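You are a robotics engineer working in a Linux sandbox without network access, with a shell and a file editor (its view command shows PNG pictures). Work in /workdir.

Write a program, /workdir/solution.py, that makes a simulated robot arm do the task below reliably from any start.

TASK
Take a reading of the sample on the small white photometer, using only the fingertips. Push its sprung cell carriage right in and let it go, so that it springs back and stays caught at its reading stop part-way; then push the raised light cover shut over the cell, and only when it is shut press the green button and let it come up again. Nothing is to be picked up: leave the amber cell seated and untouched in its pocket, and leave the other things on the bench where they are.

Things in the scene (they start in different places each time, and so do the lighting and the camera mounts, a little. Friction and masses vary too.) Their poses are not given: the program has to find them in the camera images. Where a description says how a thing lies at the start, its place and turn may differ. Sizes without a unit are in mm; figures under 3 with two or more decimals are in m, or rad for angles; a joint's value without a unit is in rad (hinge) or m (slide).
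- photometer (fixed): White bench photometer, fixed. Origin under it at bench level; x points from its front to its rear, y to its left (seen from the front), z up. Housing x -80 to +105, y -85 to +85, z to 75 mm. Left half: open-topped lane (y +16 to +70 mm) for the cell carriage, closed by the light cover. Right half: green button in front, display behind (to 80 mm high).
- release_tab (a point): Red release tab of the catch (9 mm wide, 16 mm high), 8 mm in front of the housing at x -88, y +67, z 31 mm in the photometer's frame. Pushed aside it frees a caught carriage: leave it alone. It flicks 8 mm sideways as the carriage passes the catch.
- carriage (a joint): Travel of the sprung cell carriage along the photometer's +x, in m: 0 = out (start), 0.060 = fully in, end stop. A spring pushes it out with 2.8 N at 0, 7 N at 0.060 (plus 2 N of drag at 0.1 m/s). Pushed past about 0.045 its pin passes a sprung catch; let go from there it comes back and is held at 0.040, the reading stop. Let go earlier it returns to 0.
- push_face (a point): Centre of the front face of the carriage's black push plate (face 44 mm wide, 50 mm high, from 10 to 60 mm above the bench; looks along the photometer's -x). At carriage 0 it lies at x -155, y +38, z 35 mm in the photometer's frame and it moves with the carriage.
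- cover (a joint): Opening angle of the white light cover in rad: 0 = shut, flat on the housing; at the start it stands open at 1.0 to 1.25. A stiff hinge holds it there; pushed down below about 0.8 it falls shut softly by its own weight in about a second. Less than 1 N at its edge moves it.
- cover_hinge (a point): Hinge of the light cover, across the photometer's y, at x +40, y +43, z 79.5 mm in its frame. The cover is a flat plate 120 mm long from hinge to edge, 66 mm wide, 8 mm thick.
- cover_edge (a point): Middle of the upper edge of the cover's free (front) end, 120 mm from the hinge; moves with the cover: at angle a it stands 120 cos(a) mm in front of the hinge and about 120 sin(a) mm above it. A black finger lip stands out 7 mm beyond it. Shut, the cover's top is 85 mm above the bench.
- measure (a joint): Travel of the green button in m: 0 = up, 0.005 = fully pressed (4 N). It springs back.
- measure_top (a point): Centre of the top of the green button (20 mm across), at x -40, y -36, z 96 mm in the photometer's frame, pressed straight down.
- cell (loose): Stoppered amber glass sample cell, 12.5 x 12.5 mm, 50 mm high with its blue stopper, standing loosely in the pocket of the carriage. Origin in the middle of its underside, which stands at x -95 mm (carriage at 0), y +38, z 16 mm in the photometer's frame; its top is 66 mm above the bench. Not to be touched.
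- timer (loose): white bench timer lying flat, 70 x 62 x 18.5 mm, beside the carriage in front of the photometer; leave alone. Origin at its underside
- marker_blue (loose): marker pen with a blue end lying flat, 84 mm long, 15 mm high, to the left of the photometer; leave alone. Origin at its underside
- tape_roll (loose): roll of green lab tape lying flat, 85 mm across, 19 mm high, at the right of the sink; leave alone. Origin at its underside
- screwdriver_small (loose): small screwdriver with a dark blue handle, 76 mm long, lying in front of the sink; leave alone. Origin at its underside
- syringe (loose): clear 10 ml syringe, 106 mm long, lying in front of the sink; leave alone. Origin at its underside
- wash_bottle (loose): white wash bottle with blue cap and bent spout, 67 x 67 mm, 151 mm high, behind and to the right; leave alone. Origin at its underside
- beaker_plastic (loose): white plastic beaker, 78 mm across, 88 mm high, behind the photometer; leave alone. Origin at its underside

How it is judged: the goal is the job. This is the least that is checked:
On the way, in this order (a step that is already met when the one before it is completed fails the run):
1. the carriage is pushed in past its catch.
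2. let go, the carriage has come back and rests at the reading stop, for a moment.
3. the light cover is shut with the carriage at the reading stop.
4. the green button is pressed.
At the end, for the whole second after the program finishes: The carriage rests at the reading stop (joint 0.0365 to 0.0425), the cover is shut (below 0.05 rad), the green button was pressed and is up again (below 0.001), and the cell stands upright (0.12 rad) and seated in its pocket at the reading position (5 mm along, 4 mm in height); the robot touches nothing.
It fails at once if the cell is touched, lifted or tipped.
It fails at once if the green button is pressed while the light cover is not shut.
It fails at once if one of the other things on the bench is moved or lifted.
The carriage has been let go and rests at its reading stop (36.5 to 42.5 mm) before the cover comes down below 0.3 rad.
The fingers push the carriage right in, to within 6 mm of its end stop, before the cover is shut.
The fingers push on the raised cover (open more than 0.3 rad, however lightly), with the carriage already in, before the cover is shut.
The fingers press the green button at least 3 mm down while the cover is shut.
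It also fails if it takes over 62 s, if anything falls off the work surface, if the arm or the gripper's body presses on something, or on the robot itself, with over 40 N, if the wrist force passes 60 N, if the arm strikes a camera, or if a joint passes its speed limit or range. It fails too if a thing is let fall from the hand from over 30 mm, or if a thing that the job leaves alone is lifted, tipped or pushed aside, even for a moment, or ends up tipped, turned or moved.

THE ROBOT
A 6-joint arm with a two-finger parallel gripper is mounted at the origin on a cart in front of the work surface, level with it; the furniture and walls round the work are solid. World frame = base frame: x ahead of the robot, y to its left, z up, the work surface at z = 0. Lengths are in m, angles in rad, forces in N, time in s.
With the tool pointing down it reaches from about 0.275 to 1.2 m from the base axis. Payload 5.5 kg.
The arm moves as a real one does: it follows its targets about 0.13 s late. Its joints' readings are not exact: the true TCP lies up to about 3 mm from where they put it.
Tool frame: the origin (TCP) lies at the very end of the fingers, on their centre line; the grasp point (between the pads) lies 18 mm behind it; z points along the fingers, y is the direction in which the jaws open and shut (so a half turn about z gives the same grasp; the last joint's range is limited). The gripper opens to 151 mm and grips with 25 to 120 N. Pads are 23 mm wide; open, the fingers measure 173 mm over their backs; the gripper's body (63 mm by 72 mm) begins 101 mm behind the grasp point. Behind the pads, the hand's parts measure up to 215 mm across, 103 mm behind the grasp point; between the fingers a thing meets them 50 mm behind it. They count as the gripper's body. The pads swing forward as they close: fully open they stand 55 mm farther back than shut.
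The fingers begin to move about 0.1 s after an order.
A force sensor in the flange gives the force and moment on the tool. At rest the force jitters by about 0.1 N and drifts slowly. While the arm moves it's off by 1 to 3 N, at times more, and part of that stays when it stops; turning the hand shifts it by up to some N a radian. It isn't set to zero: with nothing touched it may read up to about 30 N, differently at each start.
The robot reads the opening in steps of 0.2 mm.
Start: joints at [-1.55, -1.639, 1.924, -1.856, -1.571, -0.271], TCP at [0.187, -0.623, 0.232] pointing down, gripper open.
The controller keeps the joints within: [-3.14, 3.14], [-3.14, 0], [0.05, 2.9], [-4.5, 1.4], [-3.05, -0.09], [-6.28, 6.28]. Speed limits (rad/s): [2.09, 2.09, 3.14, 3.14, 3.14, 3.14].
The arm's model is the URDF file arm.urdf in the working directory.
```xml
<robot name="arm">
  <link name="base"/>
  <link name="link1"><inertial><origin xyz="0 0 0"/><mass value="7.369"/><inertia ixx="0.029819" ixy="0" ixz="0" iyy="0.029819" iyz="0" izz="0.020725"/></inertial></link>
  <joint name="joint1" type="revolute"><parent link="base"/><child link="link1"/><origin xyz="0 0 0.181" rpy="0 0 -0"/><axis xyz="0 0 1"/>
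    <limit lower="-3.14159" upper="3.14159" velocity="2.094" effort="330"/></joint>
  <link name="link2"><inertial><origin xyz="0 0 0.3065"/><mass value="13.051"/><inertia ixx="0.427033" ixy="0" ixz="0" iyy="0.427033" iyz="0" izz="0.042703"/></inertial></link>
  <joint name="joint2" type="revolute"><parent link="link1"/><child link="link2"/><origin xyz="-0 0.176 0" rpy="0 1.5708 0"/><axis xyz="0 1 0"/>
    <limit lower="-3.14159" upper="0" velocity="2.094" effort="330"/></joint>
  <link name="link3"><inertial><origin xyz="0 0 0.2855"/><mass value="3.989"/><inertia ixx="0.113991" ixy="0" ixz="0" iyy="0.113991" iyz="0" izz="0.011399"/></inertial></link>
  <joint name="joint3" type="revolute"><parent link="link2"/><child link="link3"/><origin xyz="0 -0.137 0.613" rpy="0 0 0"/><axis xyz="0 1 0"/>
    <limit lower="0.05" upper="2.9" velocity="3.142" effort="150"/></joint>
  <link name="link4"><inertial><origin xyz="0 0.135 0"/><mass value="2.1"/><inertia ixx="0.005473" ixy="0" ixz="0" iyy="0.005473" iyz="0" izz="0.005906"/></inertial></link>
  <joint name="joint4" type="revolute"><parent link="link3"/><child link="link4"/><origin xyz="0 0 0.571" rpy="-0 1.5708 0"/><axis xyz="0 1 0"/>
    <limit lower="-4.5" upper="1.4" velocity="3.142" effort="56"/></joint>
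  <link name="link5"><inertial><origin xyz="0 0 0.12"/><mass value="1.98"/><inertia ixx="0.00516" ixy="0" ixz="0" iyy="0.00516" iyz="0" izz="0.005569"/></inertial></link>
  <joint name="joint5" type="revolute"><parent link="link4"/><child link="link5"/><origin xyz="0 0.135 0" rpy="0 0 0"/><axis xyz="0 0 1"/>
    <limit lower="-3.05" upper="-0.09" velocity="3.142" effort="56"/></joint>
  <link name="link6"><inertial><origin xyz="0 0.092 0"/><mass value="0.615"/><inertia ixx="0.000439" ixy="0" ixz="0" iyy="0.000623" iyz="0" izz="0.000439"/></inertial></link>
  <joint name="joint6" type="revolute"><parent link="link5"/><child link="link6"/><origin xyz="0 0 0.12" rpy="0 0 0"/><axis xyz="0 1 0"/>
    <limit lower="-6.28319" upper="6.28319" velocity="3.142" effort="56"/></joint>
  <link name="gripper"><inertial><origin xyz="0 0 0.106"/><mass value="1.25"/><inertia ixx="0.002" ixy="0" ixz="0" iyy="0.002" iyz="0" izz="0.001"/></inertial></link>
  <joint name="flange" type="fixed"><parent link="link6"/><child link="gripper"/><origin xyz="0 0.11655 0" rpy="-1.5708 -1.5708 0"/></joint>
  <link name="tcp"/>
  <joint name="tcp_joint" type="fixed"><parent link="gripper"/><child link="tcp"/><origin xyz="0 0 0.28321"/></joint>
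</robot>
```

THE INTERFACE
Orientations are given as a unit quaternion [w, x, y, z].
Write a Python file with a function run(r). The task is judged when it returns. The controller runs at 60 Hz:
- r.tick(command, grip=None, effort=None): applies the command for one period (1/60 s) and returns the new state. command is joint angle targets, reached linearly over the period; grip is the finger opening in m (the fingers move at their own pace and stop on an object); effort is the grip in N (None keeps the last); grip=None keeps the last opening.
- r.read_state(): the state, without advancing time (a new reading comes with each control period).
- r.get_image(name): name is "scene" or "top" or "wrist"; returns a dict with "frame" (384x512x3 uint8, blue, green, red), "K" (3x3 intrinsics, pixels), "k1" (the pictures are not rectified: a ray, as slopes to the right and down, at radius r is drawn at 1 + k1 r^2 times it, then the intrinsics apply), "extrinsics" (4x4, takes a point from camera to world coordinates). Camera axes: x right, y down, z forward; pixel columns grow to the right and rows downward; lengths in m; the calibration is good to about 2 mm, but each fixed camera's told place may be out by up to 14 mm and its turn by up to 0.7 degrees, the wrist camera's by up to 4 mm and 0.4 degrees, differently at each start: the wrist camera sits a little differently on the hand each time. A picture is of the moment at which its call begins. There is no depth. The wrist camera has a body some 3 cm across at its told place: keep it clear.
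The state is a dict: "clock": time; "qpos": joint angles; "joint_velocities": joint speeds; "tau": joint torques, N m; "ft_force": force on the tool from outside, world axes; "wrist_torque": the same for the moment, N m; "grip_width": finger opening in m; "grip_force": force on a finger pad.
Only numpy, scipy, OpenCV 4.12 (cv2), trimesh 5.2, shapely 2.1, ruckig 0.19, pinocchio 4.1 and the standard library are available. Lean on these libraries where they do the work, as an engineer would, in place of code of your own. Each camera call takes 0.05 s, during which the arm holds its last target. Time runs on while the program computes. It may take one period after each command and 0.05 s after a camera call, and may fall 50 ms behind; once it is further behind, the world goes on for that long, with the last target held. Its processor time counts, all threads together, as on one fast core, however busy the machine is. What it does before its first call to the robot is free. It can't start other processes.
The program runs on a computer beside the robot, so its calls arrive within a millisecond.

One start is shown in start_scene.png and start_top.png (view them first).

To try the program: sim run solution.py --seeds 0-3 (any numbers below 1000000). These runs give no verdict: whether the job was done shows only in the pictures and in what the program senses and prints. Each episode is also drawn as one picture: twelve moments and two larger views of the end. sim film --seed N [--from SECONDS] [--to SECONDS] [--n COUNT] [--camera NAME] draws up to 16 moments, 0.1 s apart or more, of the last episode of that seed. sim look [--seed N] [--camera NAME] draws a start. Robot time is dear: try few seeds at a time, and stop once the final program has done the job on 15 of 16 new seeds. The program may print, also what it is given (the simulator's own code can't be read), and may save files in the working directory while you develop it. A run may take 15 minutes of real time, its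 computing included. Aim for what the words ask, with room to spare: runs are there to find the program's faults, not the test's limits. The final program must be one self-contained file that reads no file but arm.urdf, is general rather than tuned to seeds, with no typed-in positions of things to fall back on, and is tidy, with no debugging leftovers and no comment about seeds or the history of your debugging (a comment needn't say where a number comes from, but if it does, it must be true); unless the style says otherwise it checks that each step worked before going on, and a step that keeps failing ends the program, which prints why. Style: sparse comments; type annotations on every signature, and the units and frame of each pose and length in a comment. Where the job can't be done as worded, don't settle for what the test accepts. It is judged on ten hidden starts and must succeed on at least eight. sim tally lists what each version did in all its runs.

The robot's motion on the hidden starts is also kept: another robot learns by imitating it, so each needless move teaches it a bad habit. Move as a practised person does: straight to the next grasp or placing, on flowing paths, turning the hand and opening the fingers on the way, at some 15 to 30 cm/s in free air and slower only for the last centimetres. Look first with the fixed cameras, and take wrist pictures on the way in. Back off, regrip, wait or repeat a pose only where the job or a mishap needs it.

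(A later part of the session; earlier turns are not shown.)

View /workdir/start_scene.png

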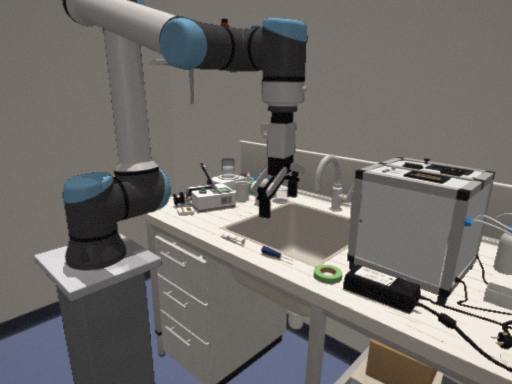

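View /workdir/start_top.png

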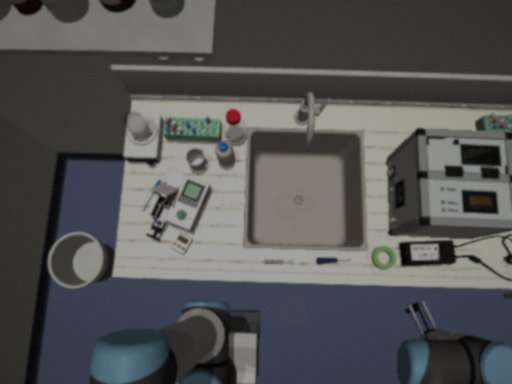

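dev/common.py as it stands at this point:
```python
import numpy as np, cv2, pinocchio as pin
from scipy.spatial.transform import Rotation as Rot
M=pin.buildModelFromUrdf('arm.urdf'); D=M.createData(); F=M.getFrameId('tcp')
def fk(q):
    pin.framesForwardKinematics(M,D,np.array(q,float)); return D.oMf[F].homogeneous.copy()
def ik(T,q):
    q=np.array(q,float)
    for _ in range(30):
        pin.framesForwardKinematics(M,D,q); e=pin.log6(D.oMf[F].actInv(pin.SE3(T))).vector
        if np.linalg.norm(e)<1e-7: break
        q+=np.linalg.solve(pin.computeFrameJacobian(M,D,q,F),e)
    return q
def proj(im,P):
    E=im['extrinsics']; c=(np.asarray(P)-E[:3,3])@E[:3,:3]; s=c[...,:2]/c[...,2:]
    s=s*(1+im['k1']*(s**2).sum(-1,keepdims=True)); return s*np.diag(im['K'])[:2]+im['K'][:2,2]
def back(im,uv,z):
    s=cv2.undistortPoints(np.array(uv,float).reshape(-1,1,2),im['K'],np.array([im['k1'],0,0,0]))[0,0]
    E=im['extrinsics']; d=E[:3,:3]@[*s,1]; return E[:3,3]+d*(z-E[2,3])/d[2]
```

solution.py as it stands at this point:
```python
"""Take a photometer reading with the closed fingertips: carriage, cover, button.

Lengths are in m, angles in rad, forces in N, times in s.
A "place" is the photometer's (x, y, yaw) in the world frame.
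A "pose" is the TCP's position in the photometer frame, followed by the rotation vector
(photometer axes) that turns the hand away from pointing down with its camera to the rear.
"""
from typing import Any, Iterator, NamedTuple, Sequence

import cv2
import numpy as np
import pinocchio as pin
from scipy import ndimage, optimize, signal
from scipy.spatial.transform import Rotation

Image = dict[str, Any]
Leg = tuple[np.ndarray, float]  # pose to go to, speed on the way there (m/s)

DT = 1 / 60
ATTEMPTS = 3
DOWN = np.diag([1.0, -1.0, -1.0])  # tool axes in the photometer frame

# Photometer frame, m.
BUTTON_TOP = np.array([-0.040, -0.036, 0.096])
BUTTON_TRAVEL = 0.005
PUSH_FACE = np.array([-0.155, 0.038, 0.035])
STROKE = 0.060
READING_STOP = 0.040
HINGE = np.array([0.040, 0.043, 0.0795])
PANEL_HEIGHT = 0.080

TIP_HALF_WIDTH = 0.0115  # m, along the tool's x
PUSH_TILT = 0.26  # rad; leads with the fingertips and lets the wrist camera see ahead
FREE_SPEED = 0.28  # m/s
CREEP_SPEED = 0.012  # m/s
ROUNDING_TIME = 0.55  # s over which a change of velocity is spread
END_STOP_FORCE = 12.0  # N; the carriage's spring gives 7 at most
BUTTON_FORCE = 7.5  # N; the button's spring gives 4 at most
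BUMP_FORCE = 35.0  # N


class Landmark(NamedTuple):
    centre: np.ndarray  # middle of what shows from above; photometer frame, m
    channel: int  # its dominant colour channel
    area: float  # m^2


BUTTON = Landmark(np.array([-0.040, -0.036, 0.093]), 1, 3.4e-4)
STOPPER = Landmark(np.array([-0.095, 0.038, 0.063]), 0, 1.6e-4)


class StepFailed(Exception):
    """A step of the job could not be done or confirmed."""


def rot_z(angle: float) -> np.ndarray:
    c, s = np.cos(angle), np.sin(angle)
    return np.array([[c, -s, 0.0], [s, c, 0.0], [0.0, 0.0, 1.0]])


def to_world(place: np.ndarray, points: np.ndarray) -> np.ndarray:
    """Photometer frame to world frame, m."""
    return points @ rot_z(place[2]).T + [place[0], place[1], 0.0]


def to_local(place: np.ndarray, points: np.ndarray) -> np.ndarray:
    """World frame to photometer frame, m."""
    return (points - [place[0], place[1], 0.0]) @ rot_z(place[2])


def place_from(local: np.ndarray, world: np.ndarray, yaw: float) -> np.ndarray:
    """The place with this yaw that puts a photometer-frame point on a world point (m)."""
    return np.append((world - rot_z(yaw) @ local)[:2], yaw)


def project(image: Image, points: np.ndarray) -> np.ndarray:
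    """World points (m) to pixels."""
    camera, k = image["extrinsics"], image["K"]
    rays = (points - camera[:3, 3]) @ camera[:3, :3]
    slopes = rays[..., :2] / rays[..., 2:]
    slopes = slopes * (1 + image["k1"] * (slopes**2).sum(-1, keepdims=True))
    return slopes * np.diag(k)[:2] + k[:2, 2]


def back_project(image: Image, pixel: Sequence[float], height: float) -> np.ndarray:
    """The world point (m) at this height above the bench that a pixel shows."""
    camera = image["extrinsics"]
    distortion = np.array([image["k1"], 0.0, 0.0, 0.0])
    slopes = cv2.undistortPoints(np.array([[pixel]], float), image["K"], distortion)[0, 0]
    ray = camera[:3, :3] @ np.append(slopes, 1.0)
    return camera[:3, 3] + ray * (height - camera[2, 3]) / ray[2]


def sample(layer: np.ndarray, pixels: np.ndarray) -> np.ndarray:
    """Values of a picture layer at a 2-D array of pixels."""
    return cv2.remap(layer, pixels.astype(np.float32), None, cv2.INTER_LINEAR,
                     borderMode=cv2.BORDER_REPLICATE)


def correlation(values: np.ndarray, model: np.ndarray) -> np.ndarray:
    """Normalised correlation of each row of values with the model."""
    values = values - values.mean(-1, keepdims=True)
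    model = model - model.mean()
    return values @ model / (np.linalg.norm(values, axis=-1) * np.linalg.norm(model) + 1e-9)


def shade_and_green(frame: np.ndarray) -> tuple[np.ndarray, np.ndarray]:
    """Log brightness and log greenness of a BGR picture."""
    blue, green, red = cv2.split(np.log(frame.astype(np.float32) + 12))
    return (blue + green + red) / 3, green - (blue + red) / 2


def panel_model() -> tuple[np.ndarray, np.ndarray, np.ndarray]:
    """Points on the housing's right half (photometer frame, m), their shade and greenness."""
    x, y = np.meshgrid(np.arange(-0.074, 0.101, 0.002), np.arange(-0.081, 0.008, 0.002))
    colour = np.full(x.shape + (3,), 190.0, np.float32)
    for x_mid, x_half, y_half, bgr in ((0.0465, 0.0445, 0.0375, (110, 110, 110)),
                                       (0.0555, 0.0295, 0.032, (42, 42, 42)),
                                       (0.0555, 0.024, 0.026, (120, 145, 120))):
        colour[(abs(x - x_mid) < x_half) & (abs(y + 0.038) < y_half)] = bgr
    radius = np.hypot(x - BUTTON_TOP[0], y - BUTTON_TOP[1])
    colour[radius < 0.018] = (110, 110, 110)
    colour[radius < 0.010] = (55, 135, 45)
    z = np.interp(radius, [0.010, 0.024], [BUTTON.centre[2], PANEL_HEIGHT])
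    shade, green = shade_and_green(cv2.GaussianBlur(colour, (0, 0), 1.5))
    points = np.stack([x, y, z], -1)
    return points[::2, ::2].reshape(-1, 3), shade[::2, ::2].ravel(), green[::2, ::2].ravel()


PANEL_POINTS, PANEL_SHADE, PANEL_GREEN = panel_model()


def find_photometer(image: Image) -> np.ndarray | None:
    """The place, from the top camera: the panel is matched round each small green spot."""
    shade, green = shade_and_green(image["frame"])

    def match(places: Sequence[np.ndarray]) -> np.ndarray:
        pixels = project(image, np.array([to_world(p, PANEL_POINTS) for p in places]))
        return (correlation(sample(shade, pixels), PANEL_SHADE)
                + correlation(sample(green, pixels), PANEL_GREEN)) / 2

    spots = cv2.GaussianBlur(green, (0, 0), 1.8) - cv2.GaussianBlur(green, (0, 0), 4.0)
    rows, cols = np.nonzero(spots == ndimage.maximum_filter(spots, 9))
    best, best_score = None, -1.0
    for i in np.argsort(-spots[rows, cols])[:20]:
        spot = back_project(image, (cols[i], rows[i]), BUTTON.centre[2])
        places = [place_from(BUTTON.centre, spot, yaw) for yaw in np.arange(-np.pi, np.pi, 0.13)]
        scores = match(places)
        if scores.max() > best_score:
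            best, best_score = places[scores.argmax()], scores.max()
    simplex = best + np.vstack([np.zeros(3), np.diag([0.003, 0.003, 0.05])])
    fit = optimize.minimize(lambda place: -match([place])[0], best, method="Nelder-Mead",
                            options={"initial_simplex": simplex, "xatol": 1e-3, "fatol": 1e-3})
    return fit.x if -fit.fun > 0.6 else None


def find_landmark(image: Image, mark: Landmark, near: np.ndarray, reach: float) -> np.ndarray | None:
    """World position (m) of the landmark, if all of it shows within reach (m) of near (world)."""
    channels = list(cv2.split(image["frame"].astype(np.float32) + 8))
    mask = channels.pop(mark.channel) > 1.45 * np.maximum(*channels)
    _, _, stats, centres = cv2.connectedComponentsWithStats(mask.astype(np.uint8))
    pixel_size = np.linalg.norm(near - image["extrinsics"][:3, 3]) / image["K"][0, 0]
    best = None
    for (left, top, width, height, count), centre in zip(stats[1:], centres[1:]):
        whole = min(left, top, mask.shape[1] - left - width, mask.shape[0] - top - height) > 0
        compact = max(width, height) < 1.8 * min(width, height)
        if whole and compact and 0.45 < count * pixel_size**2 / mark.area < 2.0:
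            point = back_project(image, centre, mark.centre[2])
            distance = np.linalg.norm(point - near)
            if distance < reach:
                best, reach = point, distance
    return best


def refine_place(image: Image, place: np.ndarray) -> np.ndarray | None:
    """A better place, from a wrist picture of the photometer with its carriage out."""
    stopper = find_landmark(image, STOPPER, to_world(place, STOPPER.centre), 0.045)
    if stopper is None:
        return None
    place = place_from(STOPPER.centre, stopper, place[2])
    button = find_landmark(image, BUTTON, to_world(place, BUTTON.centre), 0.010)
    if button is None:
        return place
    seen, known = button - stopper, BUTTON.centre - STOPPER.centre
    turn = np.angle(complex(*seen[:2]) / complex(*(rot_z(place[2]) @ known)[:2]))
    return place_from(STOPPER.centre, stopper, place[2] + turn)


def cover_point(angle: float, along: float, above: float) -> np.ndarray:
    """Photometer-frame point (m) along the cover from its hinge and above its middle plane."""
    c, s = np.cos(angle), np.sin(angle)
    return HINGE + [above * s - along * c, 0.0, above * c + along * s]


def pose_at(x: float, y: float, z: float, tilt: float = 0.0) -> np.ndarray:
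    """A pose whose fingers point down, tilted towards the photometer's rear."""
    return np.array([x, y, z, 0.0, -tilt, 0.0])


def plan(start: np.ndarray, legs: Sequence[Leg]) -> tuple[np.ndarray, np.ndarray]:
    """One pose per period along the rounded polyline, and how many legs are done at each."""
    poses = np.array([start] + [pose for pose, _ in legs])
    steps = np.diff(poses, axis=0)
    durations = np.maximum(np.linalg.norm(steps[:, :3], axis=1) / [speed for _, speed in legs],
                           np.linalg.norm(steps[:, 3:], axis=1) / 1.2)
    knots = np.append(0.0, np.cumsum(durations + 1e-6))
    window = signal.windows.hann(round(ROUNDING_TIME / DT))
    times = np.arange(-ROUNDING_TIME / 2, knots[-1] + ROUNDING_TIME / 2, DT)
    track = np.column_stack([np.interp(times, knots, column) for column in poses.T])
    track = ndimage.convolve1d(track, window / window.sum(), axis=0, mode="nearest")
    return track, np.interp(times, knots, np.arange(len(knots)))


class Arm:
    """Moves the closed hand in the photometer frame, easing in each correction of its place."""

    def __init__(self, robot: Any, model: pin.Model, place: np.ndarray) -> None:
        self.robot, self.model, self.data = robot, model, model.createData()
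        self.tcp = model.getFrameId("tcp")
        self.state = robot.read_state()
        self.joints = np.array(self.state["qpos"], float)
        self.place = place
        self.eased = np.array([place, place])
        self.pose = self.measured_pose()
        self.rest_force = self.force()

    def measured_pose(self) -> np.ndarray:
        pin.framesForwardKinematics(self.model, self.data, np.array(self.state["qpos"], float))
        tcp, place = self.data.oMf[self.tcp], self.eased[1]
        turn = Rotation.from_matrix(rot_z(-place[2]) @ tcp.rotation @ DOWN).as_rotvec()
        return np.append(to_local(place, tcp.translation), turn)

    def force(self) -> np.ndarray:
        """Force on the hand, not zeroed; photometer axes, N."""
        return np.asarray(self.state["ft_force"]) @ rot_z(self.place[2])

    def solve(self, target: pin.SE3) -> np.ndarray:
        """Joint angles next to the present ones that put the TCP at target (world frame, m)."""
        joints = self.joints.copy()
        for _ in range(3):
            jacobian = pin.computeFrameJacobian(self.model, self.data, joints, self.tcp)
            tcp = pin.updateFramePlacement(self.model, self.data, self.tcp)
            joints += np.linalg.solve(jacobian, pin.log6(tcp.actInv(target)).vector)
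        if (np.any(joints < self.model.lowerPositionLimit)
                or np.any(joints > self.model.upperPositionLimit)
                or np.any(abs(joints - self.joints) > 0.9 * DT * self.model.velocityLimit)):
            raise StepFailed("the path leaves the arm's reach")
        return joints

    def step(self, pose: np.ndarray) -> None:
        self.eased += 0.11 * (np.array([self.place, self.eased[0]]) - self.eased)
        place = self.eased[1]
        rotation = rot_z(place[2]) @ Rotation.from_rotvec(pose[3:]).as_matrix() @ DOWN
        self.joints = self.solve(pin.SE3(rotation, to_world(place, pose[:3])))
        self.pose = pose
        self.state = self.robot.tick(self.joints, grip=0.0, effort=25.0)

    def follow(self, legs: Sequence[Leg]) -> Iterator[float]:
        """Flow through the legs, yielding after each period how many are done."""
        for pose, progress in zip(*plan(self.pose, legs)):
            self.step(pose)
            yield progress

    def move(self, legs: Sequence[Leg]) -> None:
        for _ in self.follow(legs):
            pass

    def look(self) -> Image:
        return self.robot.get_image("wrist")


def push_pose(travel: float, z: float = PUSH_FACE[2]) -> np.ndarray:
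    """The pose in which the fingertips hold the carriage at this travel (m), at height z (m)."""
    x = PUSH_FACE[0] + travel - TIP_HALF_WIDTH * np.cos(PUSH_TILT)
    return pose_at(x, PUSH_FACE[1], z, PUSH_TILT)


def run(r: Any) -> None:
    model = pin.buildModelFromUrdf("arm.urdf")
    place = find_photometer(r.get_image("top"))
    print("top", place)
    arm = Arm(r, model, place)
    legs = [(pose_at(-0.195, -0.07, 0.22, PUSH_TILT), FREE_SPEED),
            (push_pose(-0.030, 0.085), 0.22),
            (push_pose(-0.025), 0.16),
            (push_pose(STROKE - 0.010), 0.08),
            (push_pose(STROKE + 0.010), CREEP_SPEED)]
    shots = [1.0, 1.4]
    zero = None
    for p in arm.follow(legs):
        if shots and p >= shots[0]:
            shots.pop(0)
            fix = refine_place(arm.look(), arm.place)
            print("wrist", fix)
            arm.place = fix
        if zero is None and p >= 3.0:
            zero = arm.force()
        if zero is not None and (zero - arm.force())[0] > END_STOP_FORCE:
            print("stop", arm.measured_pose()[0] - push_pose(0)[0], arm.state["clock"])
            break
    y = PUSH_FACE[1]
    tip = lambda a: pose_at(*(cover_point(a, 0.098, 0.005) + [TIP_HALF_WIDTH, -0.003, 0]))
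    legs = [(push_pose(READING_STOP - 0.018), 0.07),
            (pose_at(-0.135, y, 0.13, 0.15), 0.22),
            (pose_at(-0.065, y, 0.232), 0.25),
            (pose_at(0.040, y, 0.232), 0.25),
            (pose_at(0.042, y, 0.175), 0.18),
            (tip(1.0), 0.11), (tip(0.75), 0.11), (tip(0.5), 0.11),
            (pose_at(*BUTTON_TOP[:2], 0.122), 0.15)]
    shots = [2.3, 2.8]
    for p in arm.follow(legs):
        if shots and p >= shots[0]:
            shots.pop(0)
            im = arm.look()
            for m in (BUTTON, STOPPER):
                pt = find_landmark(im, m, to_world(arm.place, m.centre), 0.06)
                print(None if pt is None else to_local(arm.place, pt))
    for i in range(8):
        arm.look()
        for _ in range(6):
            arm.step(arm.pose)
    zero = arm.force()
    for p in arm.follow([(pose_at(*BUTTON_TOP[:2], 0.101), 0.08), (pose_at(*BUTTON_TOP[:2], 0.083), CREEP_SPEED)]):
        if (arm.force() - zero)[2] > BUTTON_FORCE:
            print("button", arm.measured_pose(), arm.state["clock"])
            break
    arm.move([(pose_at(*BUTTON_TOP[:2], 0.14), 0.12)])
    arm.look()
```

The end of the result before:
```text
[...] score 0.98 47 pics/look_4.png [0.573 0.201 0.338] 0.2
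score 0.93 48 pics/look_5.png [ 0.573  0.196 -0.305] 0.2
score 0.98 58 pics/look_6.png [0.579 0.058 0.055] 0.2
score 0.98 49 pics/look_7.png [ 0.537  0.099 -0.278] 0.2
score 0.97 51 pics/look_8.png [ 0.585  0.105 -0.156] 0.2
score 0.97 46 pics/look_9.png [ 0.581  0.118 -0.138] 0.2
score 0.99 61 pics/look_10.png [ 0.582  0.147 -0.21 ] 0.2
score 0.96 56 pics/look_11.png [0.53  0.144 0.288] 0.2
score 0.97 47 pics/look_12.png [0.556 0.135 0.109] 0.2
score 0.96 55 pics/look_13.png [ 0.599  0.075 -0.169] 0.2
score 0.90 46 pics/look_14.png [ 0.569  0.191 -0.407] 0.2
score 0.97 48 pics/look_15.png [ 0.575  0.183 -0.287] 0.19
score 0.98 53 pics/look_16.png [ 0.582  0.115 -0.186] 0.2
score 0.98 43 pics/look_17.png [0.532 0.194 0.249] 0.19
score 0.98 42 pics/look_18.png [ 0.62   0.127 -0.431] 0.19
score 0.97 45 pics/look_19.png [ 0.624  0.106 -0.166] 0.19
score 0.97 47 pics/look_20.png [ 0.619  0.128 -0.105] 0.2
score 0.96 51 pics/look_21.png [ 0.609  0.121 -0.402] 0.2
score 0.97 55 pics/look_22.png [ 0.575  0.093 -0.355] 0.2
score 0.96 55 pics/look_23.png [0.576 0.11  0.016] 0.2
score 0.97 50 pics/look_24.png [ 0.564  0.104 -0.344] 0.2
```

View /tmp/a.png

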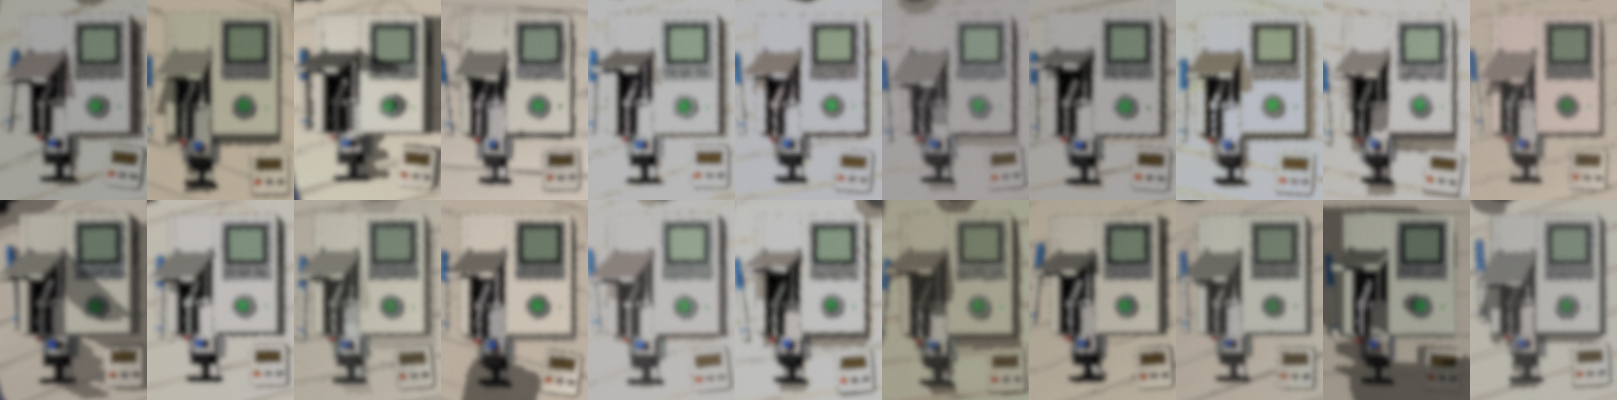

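```bash
cd /workdir; cat solution.py dev/harness.py > dev/logged.py; sim run dev/logged.py --seeds 1
```

```text
seed 1: stopped at 0.30 s: the program stopped with an error, or used up its computing time (0.3 s)
  peaks (forces smoothed over 0.04 s; joint_speed as a share of its limit): {'wrist_N': 4.63, 'joint_speed': 0.13}
  printed:
    Traceback (most recent call last):
      File "/workdir/dev/logged.py", line 347, in run
        try: _run(L)
             ~~~~^^^
      File "/workdir/dev/logged.py", line 290, in run
        for p in arm.follow(legs):
                 ~~~~~~~~~~^^^^^^
      File "/workdir/dev/logged.py", line 261, in follow
        self.step(pose)
        ~~~~~~~~~^^^^^^
      File "/workdir/dev/logged.py", line 342, in _s
        _step(self,pose); _places.append((self.eased[1].copy(),self.place.copy()))
        ~~~~~^^^^^^^^^^^
      File "/workdir/dev/logged.py", line 254, in step
        self.joints = self.solve(pin.SE3(rotation, to_world(place, pose[:3])))
                      ~~~~~~~~~~^^^^^^^^^^^^^^^^^^^^^^^^^^^^^^^^^^^^^^^^^^^^^^
      File "/workdir/dev/logged.py", line 247, in solve
        raise StepFailed("the path leaves the arm's reach")
    program.StepFailed: the path leaves the arm's reach
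    top [0.5734 0.2007 0.3383]
    data/run_1799222831232.pkl
1 run
```

```bash
cd /workdir; python3 - <<'E'
s=open('solution.py').read()
s=s.replace("""            tcp = pin.updateFramePlacement(self.model, self.data, self.tcp)
            joints += np.linalg.solve(jacobian, pin.log6(tcp.actInv(target)).vector)
""","""            pin.framesForwardKinematics(self.model, self.data, joints)
            error = pin.log6(self.data.oMf[self.tcp].actInv(target))
            joints += np.linalg.solve(jacobian, error.vector)
""")
open('solution.py','w').write(s)
E
python3 - <<'E'
import solution as S,numpy as np,pinocchio as pin
class R:
    q=np.array([-1.55,-1.639,1.924,-1.856,-1.571,-.271]);Q=[]
    def read_state(s): return dict(qpos=s.q,ft_force=np.zeros(3))
    def tick(s,q,**k): s.q=q;s.Q.append(q);return s.read_state()
r=R();a=S.Arm(r,pin.buildModelFromUrdf('arm.urdf'),np.array([.57,.2,.33]))
a.move([(S.pose_at(-.195,-.07,.22,.26),.28),(S.push_pose(-.03),.2)]);print(len(r.Q)/60,abs(np.diff(r.Q,axis=0)).max(0)*60,a.measured_pose())
E
cat solution.py dev/harness.py > dev/logged.py; sim run dev/logged.py --seeds 1
```

```text
4.233333333333333 [0.87559451 0.44751374 0.37821431 0.58275367 0.09838428 0.5068436 ] [-1.96113485e-01  3.80000000e-02  3.50000000e-02 -2.52325603e-16
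 -2.60000000e-01 -2.61755550e-17]
seed 1: ran (15.68 s)
  peaks (forces smoothed over 0.04 s; joint_speed as a share of its limit): {'wrist_N': 46.13, 'joint_speed': 0.41}
  printed:
    top [0.5734 0.2007 0.3383]
    wrist [0.5793 0.1864 0.3462]
    wrist [0.5802 0.1865 0.3543]
    stop 0.06423841064166606 6.4333
    [-0.0382 -0.0362  0.093 ]
    [-0.0544  0.0381  0.063 ]
    [-0.0382 -0.0365  0.093 ]
    [-0.0538  0.0379  0.063 ]
    button [-0.04   -0.036   0.0919 -0.0001 -0.0001  0.    ] 13.3667
    data/run_1799222869529.pkl
seed 1 drawn, picture: /workdir/pics/film_5_1.png
1 run
```

View /workdir/pics/film_5_1.png

```bash
cd /workdir; cat > dev/trace.py <<'E'
import sys;sys.path[:0]=['.','dev']
import solution as S, pickle,glob,cv2,numpy as np
from common import fk
np.set_printoptions(precision=1,suppress=True,floatmode='fixed',linewidth=150)
d=pickle.load(open(sys.argv[1],'rb'))
for rng in sys.argv[2:]:
  a,b,k=map(float,rng.split(','))
  for i,((q,st),(pl,_)) in enumerate(zip(d['t'],d['pl'])):
    if a<=st['clock']<=b and i%k==0:
        print('%.2f'%st['clock'],S.to_local(pl,fk(q)[:3,3])*1e3,S.to_local(pl,fk(st['qpos'])[:3,3])*1e3,st['ft_force']@S.rot_z(pl[2]))
ims=[im['frame'] for n,t,im in d['im'] if n=='wrist']
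print([round(t,2) for n,t,im in d['im']])
while len(ims)%4: ims.append(ims[0]*0)
cv2.imwrite('/tmp/a.png',np.vstack([np.hstack(ims[i:i+4]) for i in range(0,len(ims),4)]))
E
python3 dev/trace.py data/run_1799222869529.pkl 3.8,6.2,6 6.2,7.3,2 9,12,6 12.6,14,2
```

View /tmp/a.png

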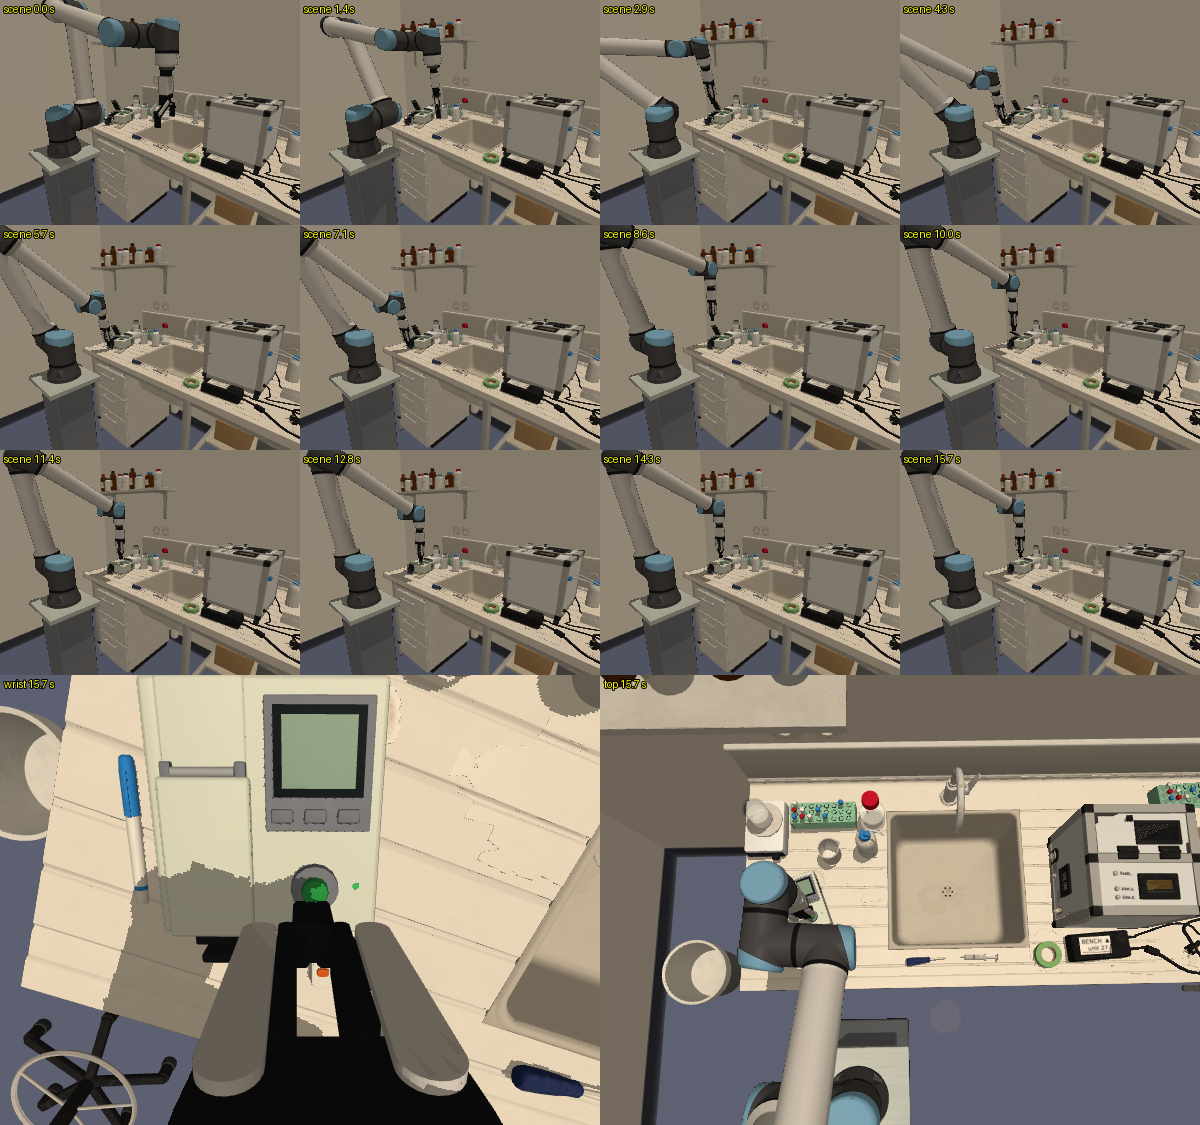

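```text
3.87 [-195.1   34.8   79.3] [-195.6   24.6  100.2] [ 0.2  1.2 -1.3]
3.97 [-193.8   37.6   63.3] [-195.0   32.6   83.5] [ 0.3  1.3 -2.1]
4.07 [-191.6   38.0   49.1] [-193.9   36.6   67.4] [ 1.3  1.7 -1.0]
4.17 [-187.4   38.0   39.6] [-191.9   37.8   52.9] [-0.0  0.8 -1.4]
4.27 [-181.0   38.0   35.7] [-188.3   38.1   42.5] [ 0.2  0.4 -1.6]
4.37 [-173.2   38.0   35.0] [-182.6   38.1   37.1] [-0.0  0.2 -1.1]
4.47 [-165.2   38.0   35.0] [-175.2   38.1   35.4] [ 0.0  0.4 -1.4]
4.57 [-157.2   38.0   35.0] [-167.3   38.0   35.1] [ 0.9  0.3 -1.1]
4.67 [-149.2   38.0   35.0] [-159.5   38.0   34.9] [-4.6  0.3  2.1]
4.77 [-141.2   38.0   35.0] [-151.5   37.9   34.9] [-5.1  0.2  2.9]
4.87 [-133.2   38.0   35.0] [-143.6   37.9   34.9] [-5.5 -0.8  2.8]
4.97 [-125.6   38.0   35.0] [-135.7   37.9   34.8] [-7.1 -1.9  3.3]
5.07 [-119.5   38.0   35.0] [-128.0   37.8   34.8] [-7.0 -1.8  3.2]
5.17 [-115.8   38.0   35.0] [-121.6   37.8   34.8] [-5.9 -1.4  3.7]
5.27 [-113.9   38.0   35.0] [-117.4   37.8   34.8] [-6.1 -1.8  2.5]
5.37 [-112.7   38.0   35.0] [-114.9   37.8   34.8] [-6.3 -2.4  3.3]
5.47 [-111.5   38.0   35.0] [-113.4   37.8   34.8] [-6.8 -2.7  3.1]
5.57 [-110.3   38.0   35.0] [-112.2   37.7   34.8] [-6.1 -2.6  3.2]
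5.67 [-109.1   38.0   35.0] [-110.9   37.7   34.8] [-7.2 -2.8  2.8]
5.77 [-107.9   38.0   35.0] [-109.8   37.7   34.8] [-7.1 -2.9  3.0]
5.87 [-106.7   38.0   35.0] [-108.6   37.7   34.8] [-6.8 -3.1  2.9]
5.97 [-105.5   38.0   35.0] [-107.4   37.7   34.8] [-7.6 -2.4  2.9]
6.07 [-104.3   38.0   35.0] [-106.2   37.7   34.8] [-6.7 -3.1  3.0]
6.17 [-103.1   38.0   35.0] [-105.0   37.7   34.8] [-7.6 -3.3  2.8]
6.20 [-102.7   38.0   35.0] [-104.6   37.7   34.8] [-7.5 -2.5  3.0]
6.23 [-102.3   38.0   35.0] [-104.2   37.7   34.8] [-7.3 -2.7  2.8]
6.27 [-101.9   38.0   35.0] [-103.8   37.7   34.8] [-7.7 -2.7  2.9]
6.30 [-101.5   38.0   35.0] [-103.4   37.7   34.8] [-7.6 -2.8  2.6]
6.33 [-101.1   38.0   35.0] [-103.0   37.7   34.8] [-7.7 -2.5  2.7]
6.37 [-100.7   38.0   35.0] [-102.6   37.7   34.8] [-7.8 -3.3  2.5]
6.40 [-100.3   38.0   35.0] [-102.2   37.7   34.8] [-7.8 -3.0  3.3]
6.43 [-99.9  38.0  35.0] [-101.9   37.7   34.7] [-13.7  -2.6   7.1]
6.47 [-99.9  38.0  35.0] [-101.7   37.7   34.6] [-20.6  -2.7  13.2]
6.50 [-99.9  38.0  35.0] [-101.6   37.7   34.5] [-27.0  -2.7  19.5]
6.53 [-99.9  38.0  35.0] [-101.5   37.7   34.4] [-31.5  -2.0  24.0]
6.57 [-100.0   38.0   35.0] [-101.4   37.7   34.4] [-34.0  -1.7  27.0]
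6.60 [-100.2   38.0   35.0] [-101.4   37.7   34.3] [-35.4  -1.6  28.6]
6.63 [-100.5   38.0   35.0] [-101.4   37.7   34.3] [-35.5  -1.6  28.8]
6.67 [-101.1   38.0   35.0] [-101.4   37.7   34.3] [-34.2  -1.7  28.0]
6.70 [-101.9   38.0   35.0] [-101.5   37.6   34.4] [-30.5  -2.0  24.6]
6.73 [-103.0   38.0   35.0] [-101.6   37.6   34.5] [-24.0  -2.4  19.1]
6.77 [-104.3   38.0   35.0] [-101.9   37.7   34.6] [-14.8  -3.0  11.6]
6.80 [-106.0   38.0   35.0] [-102.3   37.7   34.8] [-4.5 -2.7  2.9]
6.83 [-107.9   38.0   35.0] [-103.0   37.7   34.9] [-4.9 -2.6  0.9]
6.87 [-110.0   38.0   35.0] [-104.2   37.7   34.9] [-4.1 -2.7  1.4]
6.90 [-112.2   38.0   35.0] [-105.6   37.7   34.9] [-4.2 -3.0  1.2]
6.93 [-114.5   38.0   35.0] [-107.3   37.7   34.9] [-3.9 -2.6  1.5]
6.97 [-116.8   38.0   35.0] [-109.1   37.7   34.9] [-3.6 -2.5  1.9]
7.00 [-119.1   38.0   35.0] [-111.1   37.7   34.9] [-3.4 -2.8  1.5]
7.03 [-121.5   38.0   35.0] [-113.3   37.7   34.9] [-3.4 -2.6  0.7]
7.07 [-123.8   38.0   35.0] [-115.5   37.7   34.9] [-3.7 -3.0  1.2]
7.10 [-126.1   38.0   35.0] [-117.7   37.8   34.9] [-3.7 -2.0  1.3]
7.13 [-128.5   38.0   35.0] [-120.0   37.8   34.9] [-3.4 -1.5  1.7]
7.17 [-130.8   38.0   35.1] [-122.3   37.8   34.9] [-3.0 -1.4  0.3]
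7.20 [-133.0   38.0   35.3] [-124.5   37.9   35.0] [ 0.6  0.3 -1.1]
7.23 [-135.1   38.0   35.9] [-126.8   38.0   35.0] [ 1.0  0.1 -1.4]
7.27 [-137.0   38.0   37.0] [-129.0   38.0   35.2] [ 0.6 -0.2 -1.3]
7.30 [-138.6   38.0   38.8] [-131.3   38.0   35.4] [ 0.3  0.1 -2.1]
9.07 [ 39.7  38.1 187.7] [ 38.9  37.9 206.5] [ 2.3  0.0 -1.3]
9.17 [ 34.9  38.4 177.0] [ 39.3  38.0 191.7] [ 2.1  0.3 -2.3]
9.27 [ 26.4  38.8 171.3] [ 35.4  38.3 180.0] [ 2.3  0.8 -3.2]
9.37 [ 16.1  39.3 168.0] [ 28.0  38.7 173.0] [ 1.9 -0.3 -2.1]
9.47 [  5.9  39.7 164.3] [ 18.5  39.2 168.9] [ 2.1  0.4 -2.0]
9.57 [ -3.6  39.9 159.2] [  8.6  39.6 165.2] [ 2.5  0.1 -0.9]
9.67 [-12.2  40.0 152.7] [ -1.0  39.8 160.4] [ 2.3  0.1 -1.6]
9.77 [-20.0  39.9 145.2] [ -9.8  39.9 154.3] [ 1.2  0.4 -0.7]
9.87 [-26.5  38.0 137.8] [-17.8  39.8 147.0] [ 1.7  0.5 -1.6]
9.97 [-31.2  31.6 132.2] [-24.7  38.1 139.7] [ 1.1  1.2 -2.6]
10.07 [-33.9  20.2 128.9] [-29.8  32.7 133.8] [ 1.6  1.3 -2.2]
10.17 [-35.6   5.9 126.9] [-33.1  22.6 129.9] [ 1.5  1.6 -1.2]
10.27 [-37.2  -8.8 125.2] [-35.1   9.3 127.5] [ 1.7  0.2 -1.4]
10.37 [-38.6 -22.2 123.6] [-36.7  -5.1 125.6] [ 1.6  0.3 -1.4]
10.47 [-39.5 -31.3 122.5] [-38.1 -18.5 124.0] [ 1.7  0.2 -1.9]
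10.57 [-39.9 -35.3 122.1] [-39.2 -28.4 122.9] [ 1.3 -0.1 -2.4]
10.67 [-40.0 -36.0 122.0] [-39.8 -33.7 122.2] [ 1.2  0.2 -1.7]
10.82 [-40.0 -36.0 122.0] [-40.0 -35.8 122.0] [ 1.7  0.5 -1.6]
10.97 [-40.0 -36.0 122.0] [-40.0 -36.0 122.0] [ 1.9  0.6 -1.6]
11.12 [-40.0 -36.0 122.0] [-40.0 -36.0 122.0] [ 1.9  0.5 -1.6]
11.27 [-40.0 -36.0 122.0] [-40.0 -36.0 122.0] [ 1.9  0.6 -1.9]
11.42 [-40.0 -36.0 122.0] [-40.0 -36.0 122.0] [ 1.8  0.6 -1.7]
11.57 [-40.0 -36.0 122.0] [-40.0 -36.0 122.0] [ 1.9  0.5 -2.0]
11.72 [-40.0 -36.0 122.0] [-40.0 -36.0 122.0] [ 1.9  0.4 -1.7]
11.87 [-40.0 -36.0 122.0] [-40.0 -36.0 122.0] [ 2.0  0.6 -1.8]
11.97 [-40.0 -36.0 122.0] [-40.0 -36.0 122.0] [ 2.0  0.4 -1.7]
12.60 [-40.0 -36.0  99.7] [-40.1 -36.0 103.9] [ 1.3  0.8 -1.3]
12.63 [-40.0 -36.0  99.1] [-40.1 -36.0 102.6] [ 1.3  0.8 -1.0]
12.67 [-40.0 -36.0  98.7] [-40.1 -36.0 101.5] [ 1.4  0.7 -1.0]
12.70 [-40.0 -36.0  98.3] [-40.1 -36.0 100.6] [ 1.2  0.6 -1.1]
12.73 [-40.0 -36.0  97.9] [-40.1 -36.0  99.8] [ 1.1  0.3 -1.0]
12.77 [-40.0 -36.0  97.5] [-40.1 -36.0  99.2] [ 0.6  0.5 -1.2]
12.80 [-40.0 -36.0  97.1] [-40.1 -36.0  98.7] [ 1.2  0.5 -1.6]
12.83 [-40.0 -36.0  96.7] [-40.0 -36.0  98.2] [ 1.5  0.1 -1.6]
12.87 [-40.0 -36.0  96.3] [-40.0 -36.0  97.8] [ 1.6  0.5 -1.6]
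12.90 [-40.0 -36.0  95.9] [-40.0 -36.0  97.4] [ 2.1  0.5 -1.6]
12.93 [-40.0 -36.0  95.5] [-40.0 -36.0  97.0] [ 1.5  0.5 -0.6]
12.97 [-40.0 -36.0  95.1] [-40.0 -36.0  96.6] [ 0.9  0.5 -0.1]
13.00 [-40.0 -36.0  94.7] [-40.0 -36.0  96.2] [ 0.6 -0.3  0.3]
13.03 [-40.0 -36.0  94.3] [-40.0 -36.0  95.8] [0.5 0.2 0.8]
13.07 [-40.0 -36.0  93.9] [-40.0 -36.0  95.4] [0.5 0.4 0.8]
13.10 [-40.0 -36.0  93.5] [-40.0 -36.0  95.0] [0.2 0.6 0.8]
13.13 [-40.0 -36.0  93.1] [-40.0 -36.0  94.6] [0.1 0.3 1.5]
13.17 [-40.0 -36.0  92.7] [-40.0 -36.0  94.2] [-0.2  0.8  1.5]
13.20 [-40.0 -36.0  92.3] [-40.0 -36.0  93.8] [-0.7  0.6  1.7]
13.23 [-40.0 -36.0  91.9] [-40.0 -36.0  93.4] [-0.3  0.8  1.8]
13.27 [-40.0 -36.0  91.5] [-40.0 -36.0  93.1] [0.1 1.1 1.9]
13.30 [-40.0 -36.0  91.1] [-40.0 -36.0  92.7] [-0.2  1.2  2.4]
13.33 [-40.0 -36.0  90.7] [-40.0 -36.0  92.3] [-0.2  1.0  2.4]
13.37 [-40.0 -36.0  90.3] [-40.0 -36.0  91.9] [-0.9  0.9  6.1]
13.40 [-40.0 -36.0  90.3] [-39.9 -36.1  91.6] [-6.8  2.3 16.2]
13.43 [-40.0 -36.0  90.3] [-39.8 -36.1  91.5] [-10.1   3.9  22.8]
13.47 [-40.0 -36.0  90.3] [-39.8 -36.2  91.4] [-12.2   4.5  26.5]
13.50 [-40.0 -36.0  90.4] [-39.8 -36.2  91.4] [-13.6   5.0  28.1]
13.53 [-40.0 -36.0  90.7] [-39.8 -36.2  91.4] [-13.8   5.2  28.5]
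13.57 [-40.0 -36.0  91.3] [-39.8 -36.2  91.4] [-13.3   4.9  27.1]
13.60 [-40.0 -36.0  92.3] [-39.8 -36.2  91.5] [-11.7   4.4  23.5]
13.63 [-40.0 -36.0  93.7] [-39.9 -36.1  91.7] [-8.7  3.2 15.8]
13.67 [-40.0 -36.0  95.5] [-39.9 -36.1  92.0] [-2.4  1.7  4.3]
13.70 [-40.0 -36.0  97.9] [-40.0 -36.0  92.5] [0.2 0.6 0.6]
13.73 [-40.0 -36.0 100.7] [-40.0 -36.0  93.5] [0.7 0.9 0.2]
13.77 [-40.0 -36.0 104.0] [-40.0 -36.0  95.0] [ 1.9  0.2 -1.5]
13.80 [-40.0 -36.0 107.5] [-40.1 -36.0  97.0] [ 1.9 -0.3 -2.2]
13.83 [-40.0 -36.0 111.3] [-40.1 -36.0  99.4] [ 1.6  0.2 -3.3]
13.87 [-40.0 -36.0 115.2] [-40.2 -35.9 102.2] [ 1.8  0.5 -3.2]
13.90 [-40.0 -36.0 119.2] [-40.2 -35.9 105.4] [ 1.4  0.6 -2.8]
13.93 [-40.0 -36.0 122.9] [-40.1 -36.0 108.9] [ 1.4  0.6 -2.5]
13.97 [-40.0 -36.0 126.5] [-40.1 -36.0 112.5] [ 1.3  1.1 -2.2]
14.00 [-40.0 -36.0 129.7] [-40.0 -36.0 116.3] [ 1.5  0.1 -2.1]
[0, 2.95, 3.32, 7.95, 8.25, 10.72, 10.87, 11.02, 11.17, 11.32, 11.47, 11.62, 11.77, 14.33]
```

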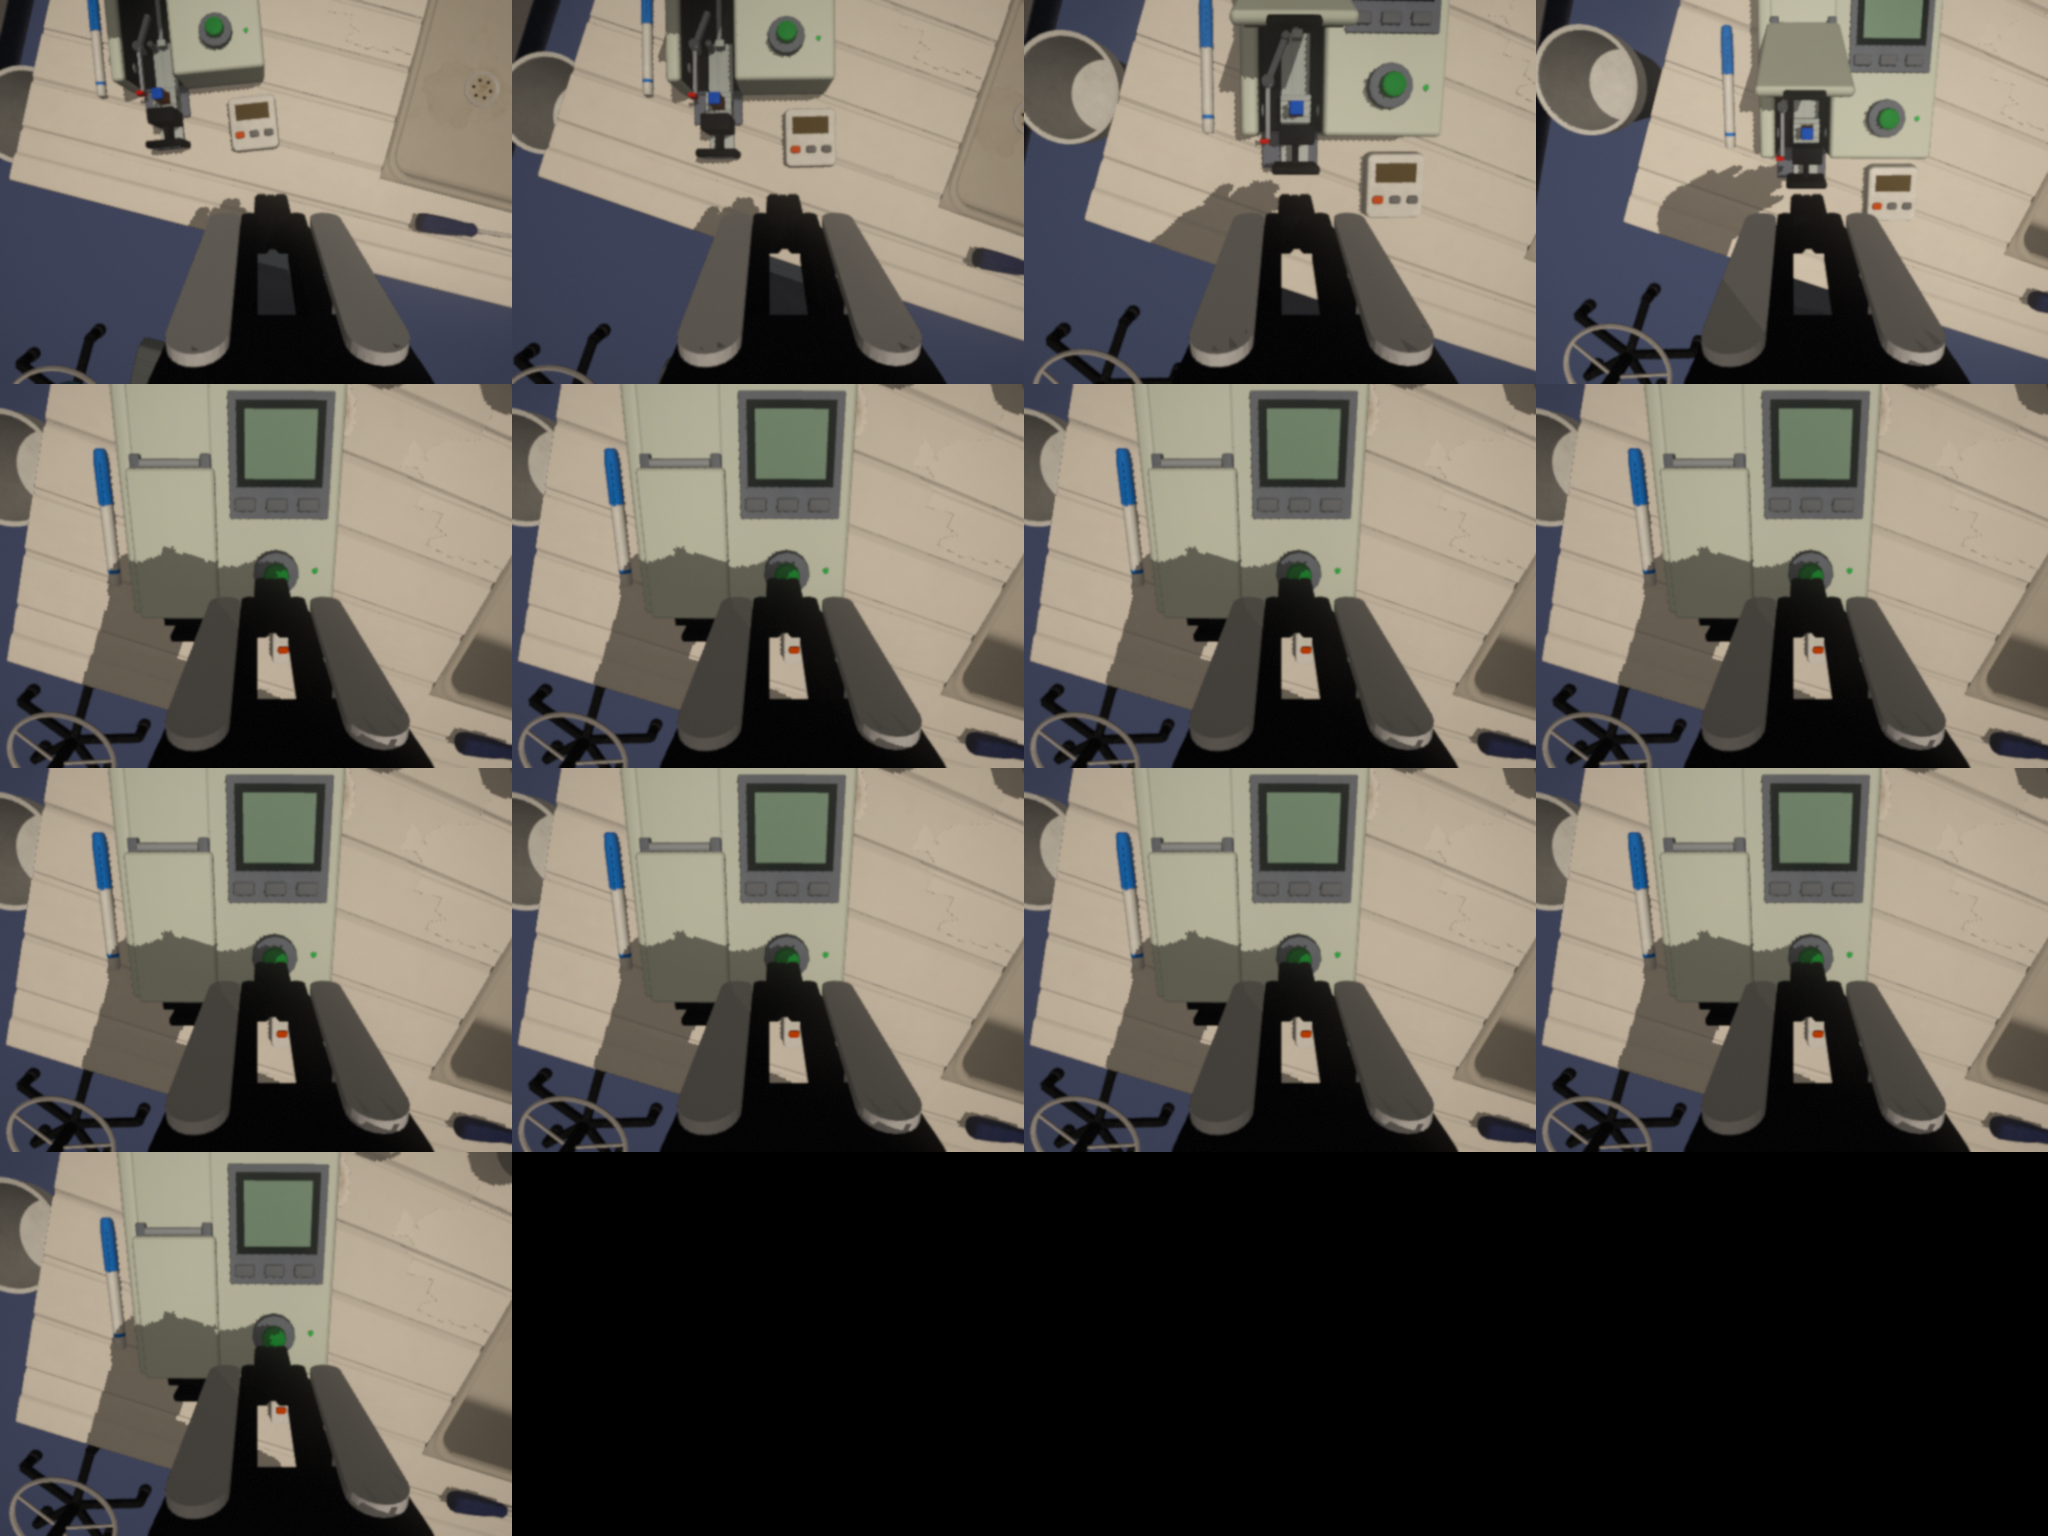

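```bash
cd /workdir; python3 - <<'E'
import sys;sys.path[:0]=['.','dev']
import solution as S, pickle,cv2,numpy as np
d=pickle.load(open('data/run_1799222869529.pkl','rb'))
pl=S.place_from(S.BUTTON.centre,S.to_world(d['pl'][-1][1],np.array([-.0382,-.0363,.093])),.345)
X,Y=np.meshgrid(np.arange(-.04,-.12,-.0002),np.arange(.1,-.0,-.0002),indexing='ij')
o=[]
for k in (6,13):
    im=d['im'][k][2]; a=S.sample(im['frame'],S.project(im,S.to_world(pl,np.stack([X,Y,X*0+.085],-1))))
    a=(255*(a/255)**.6).astype('u1');a[::50,::3]=(0,0,255);a[::3,::50]=(0,0,255);o.append(a)
cv2.imwrite('/tmp/a.png',np.hstack(o))
E
```

View /tmp/a.png

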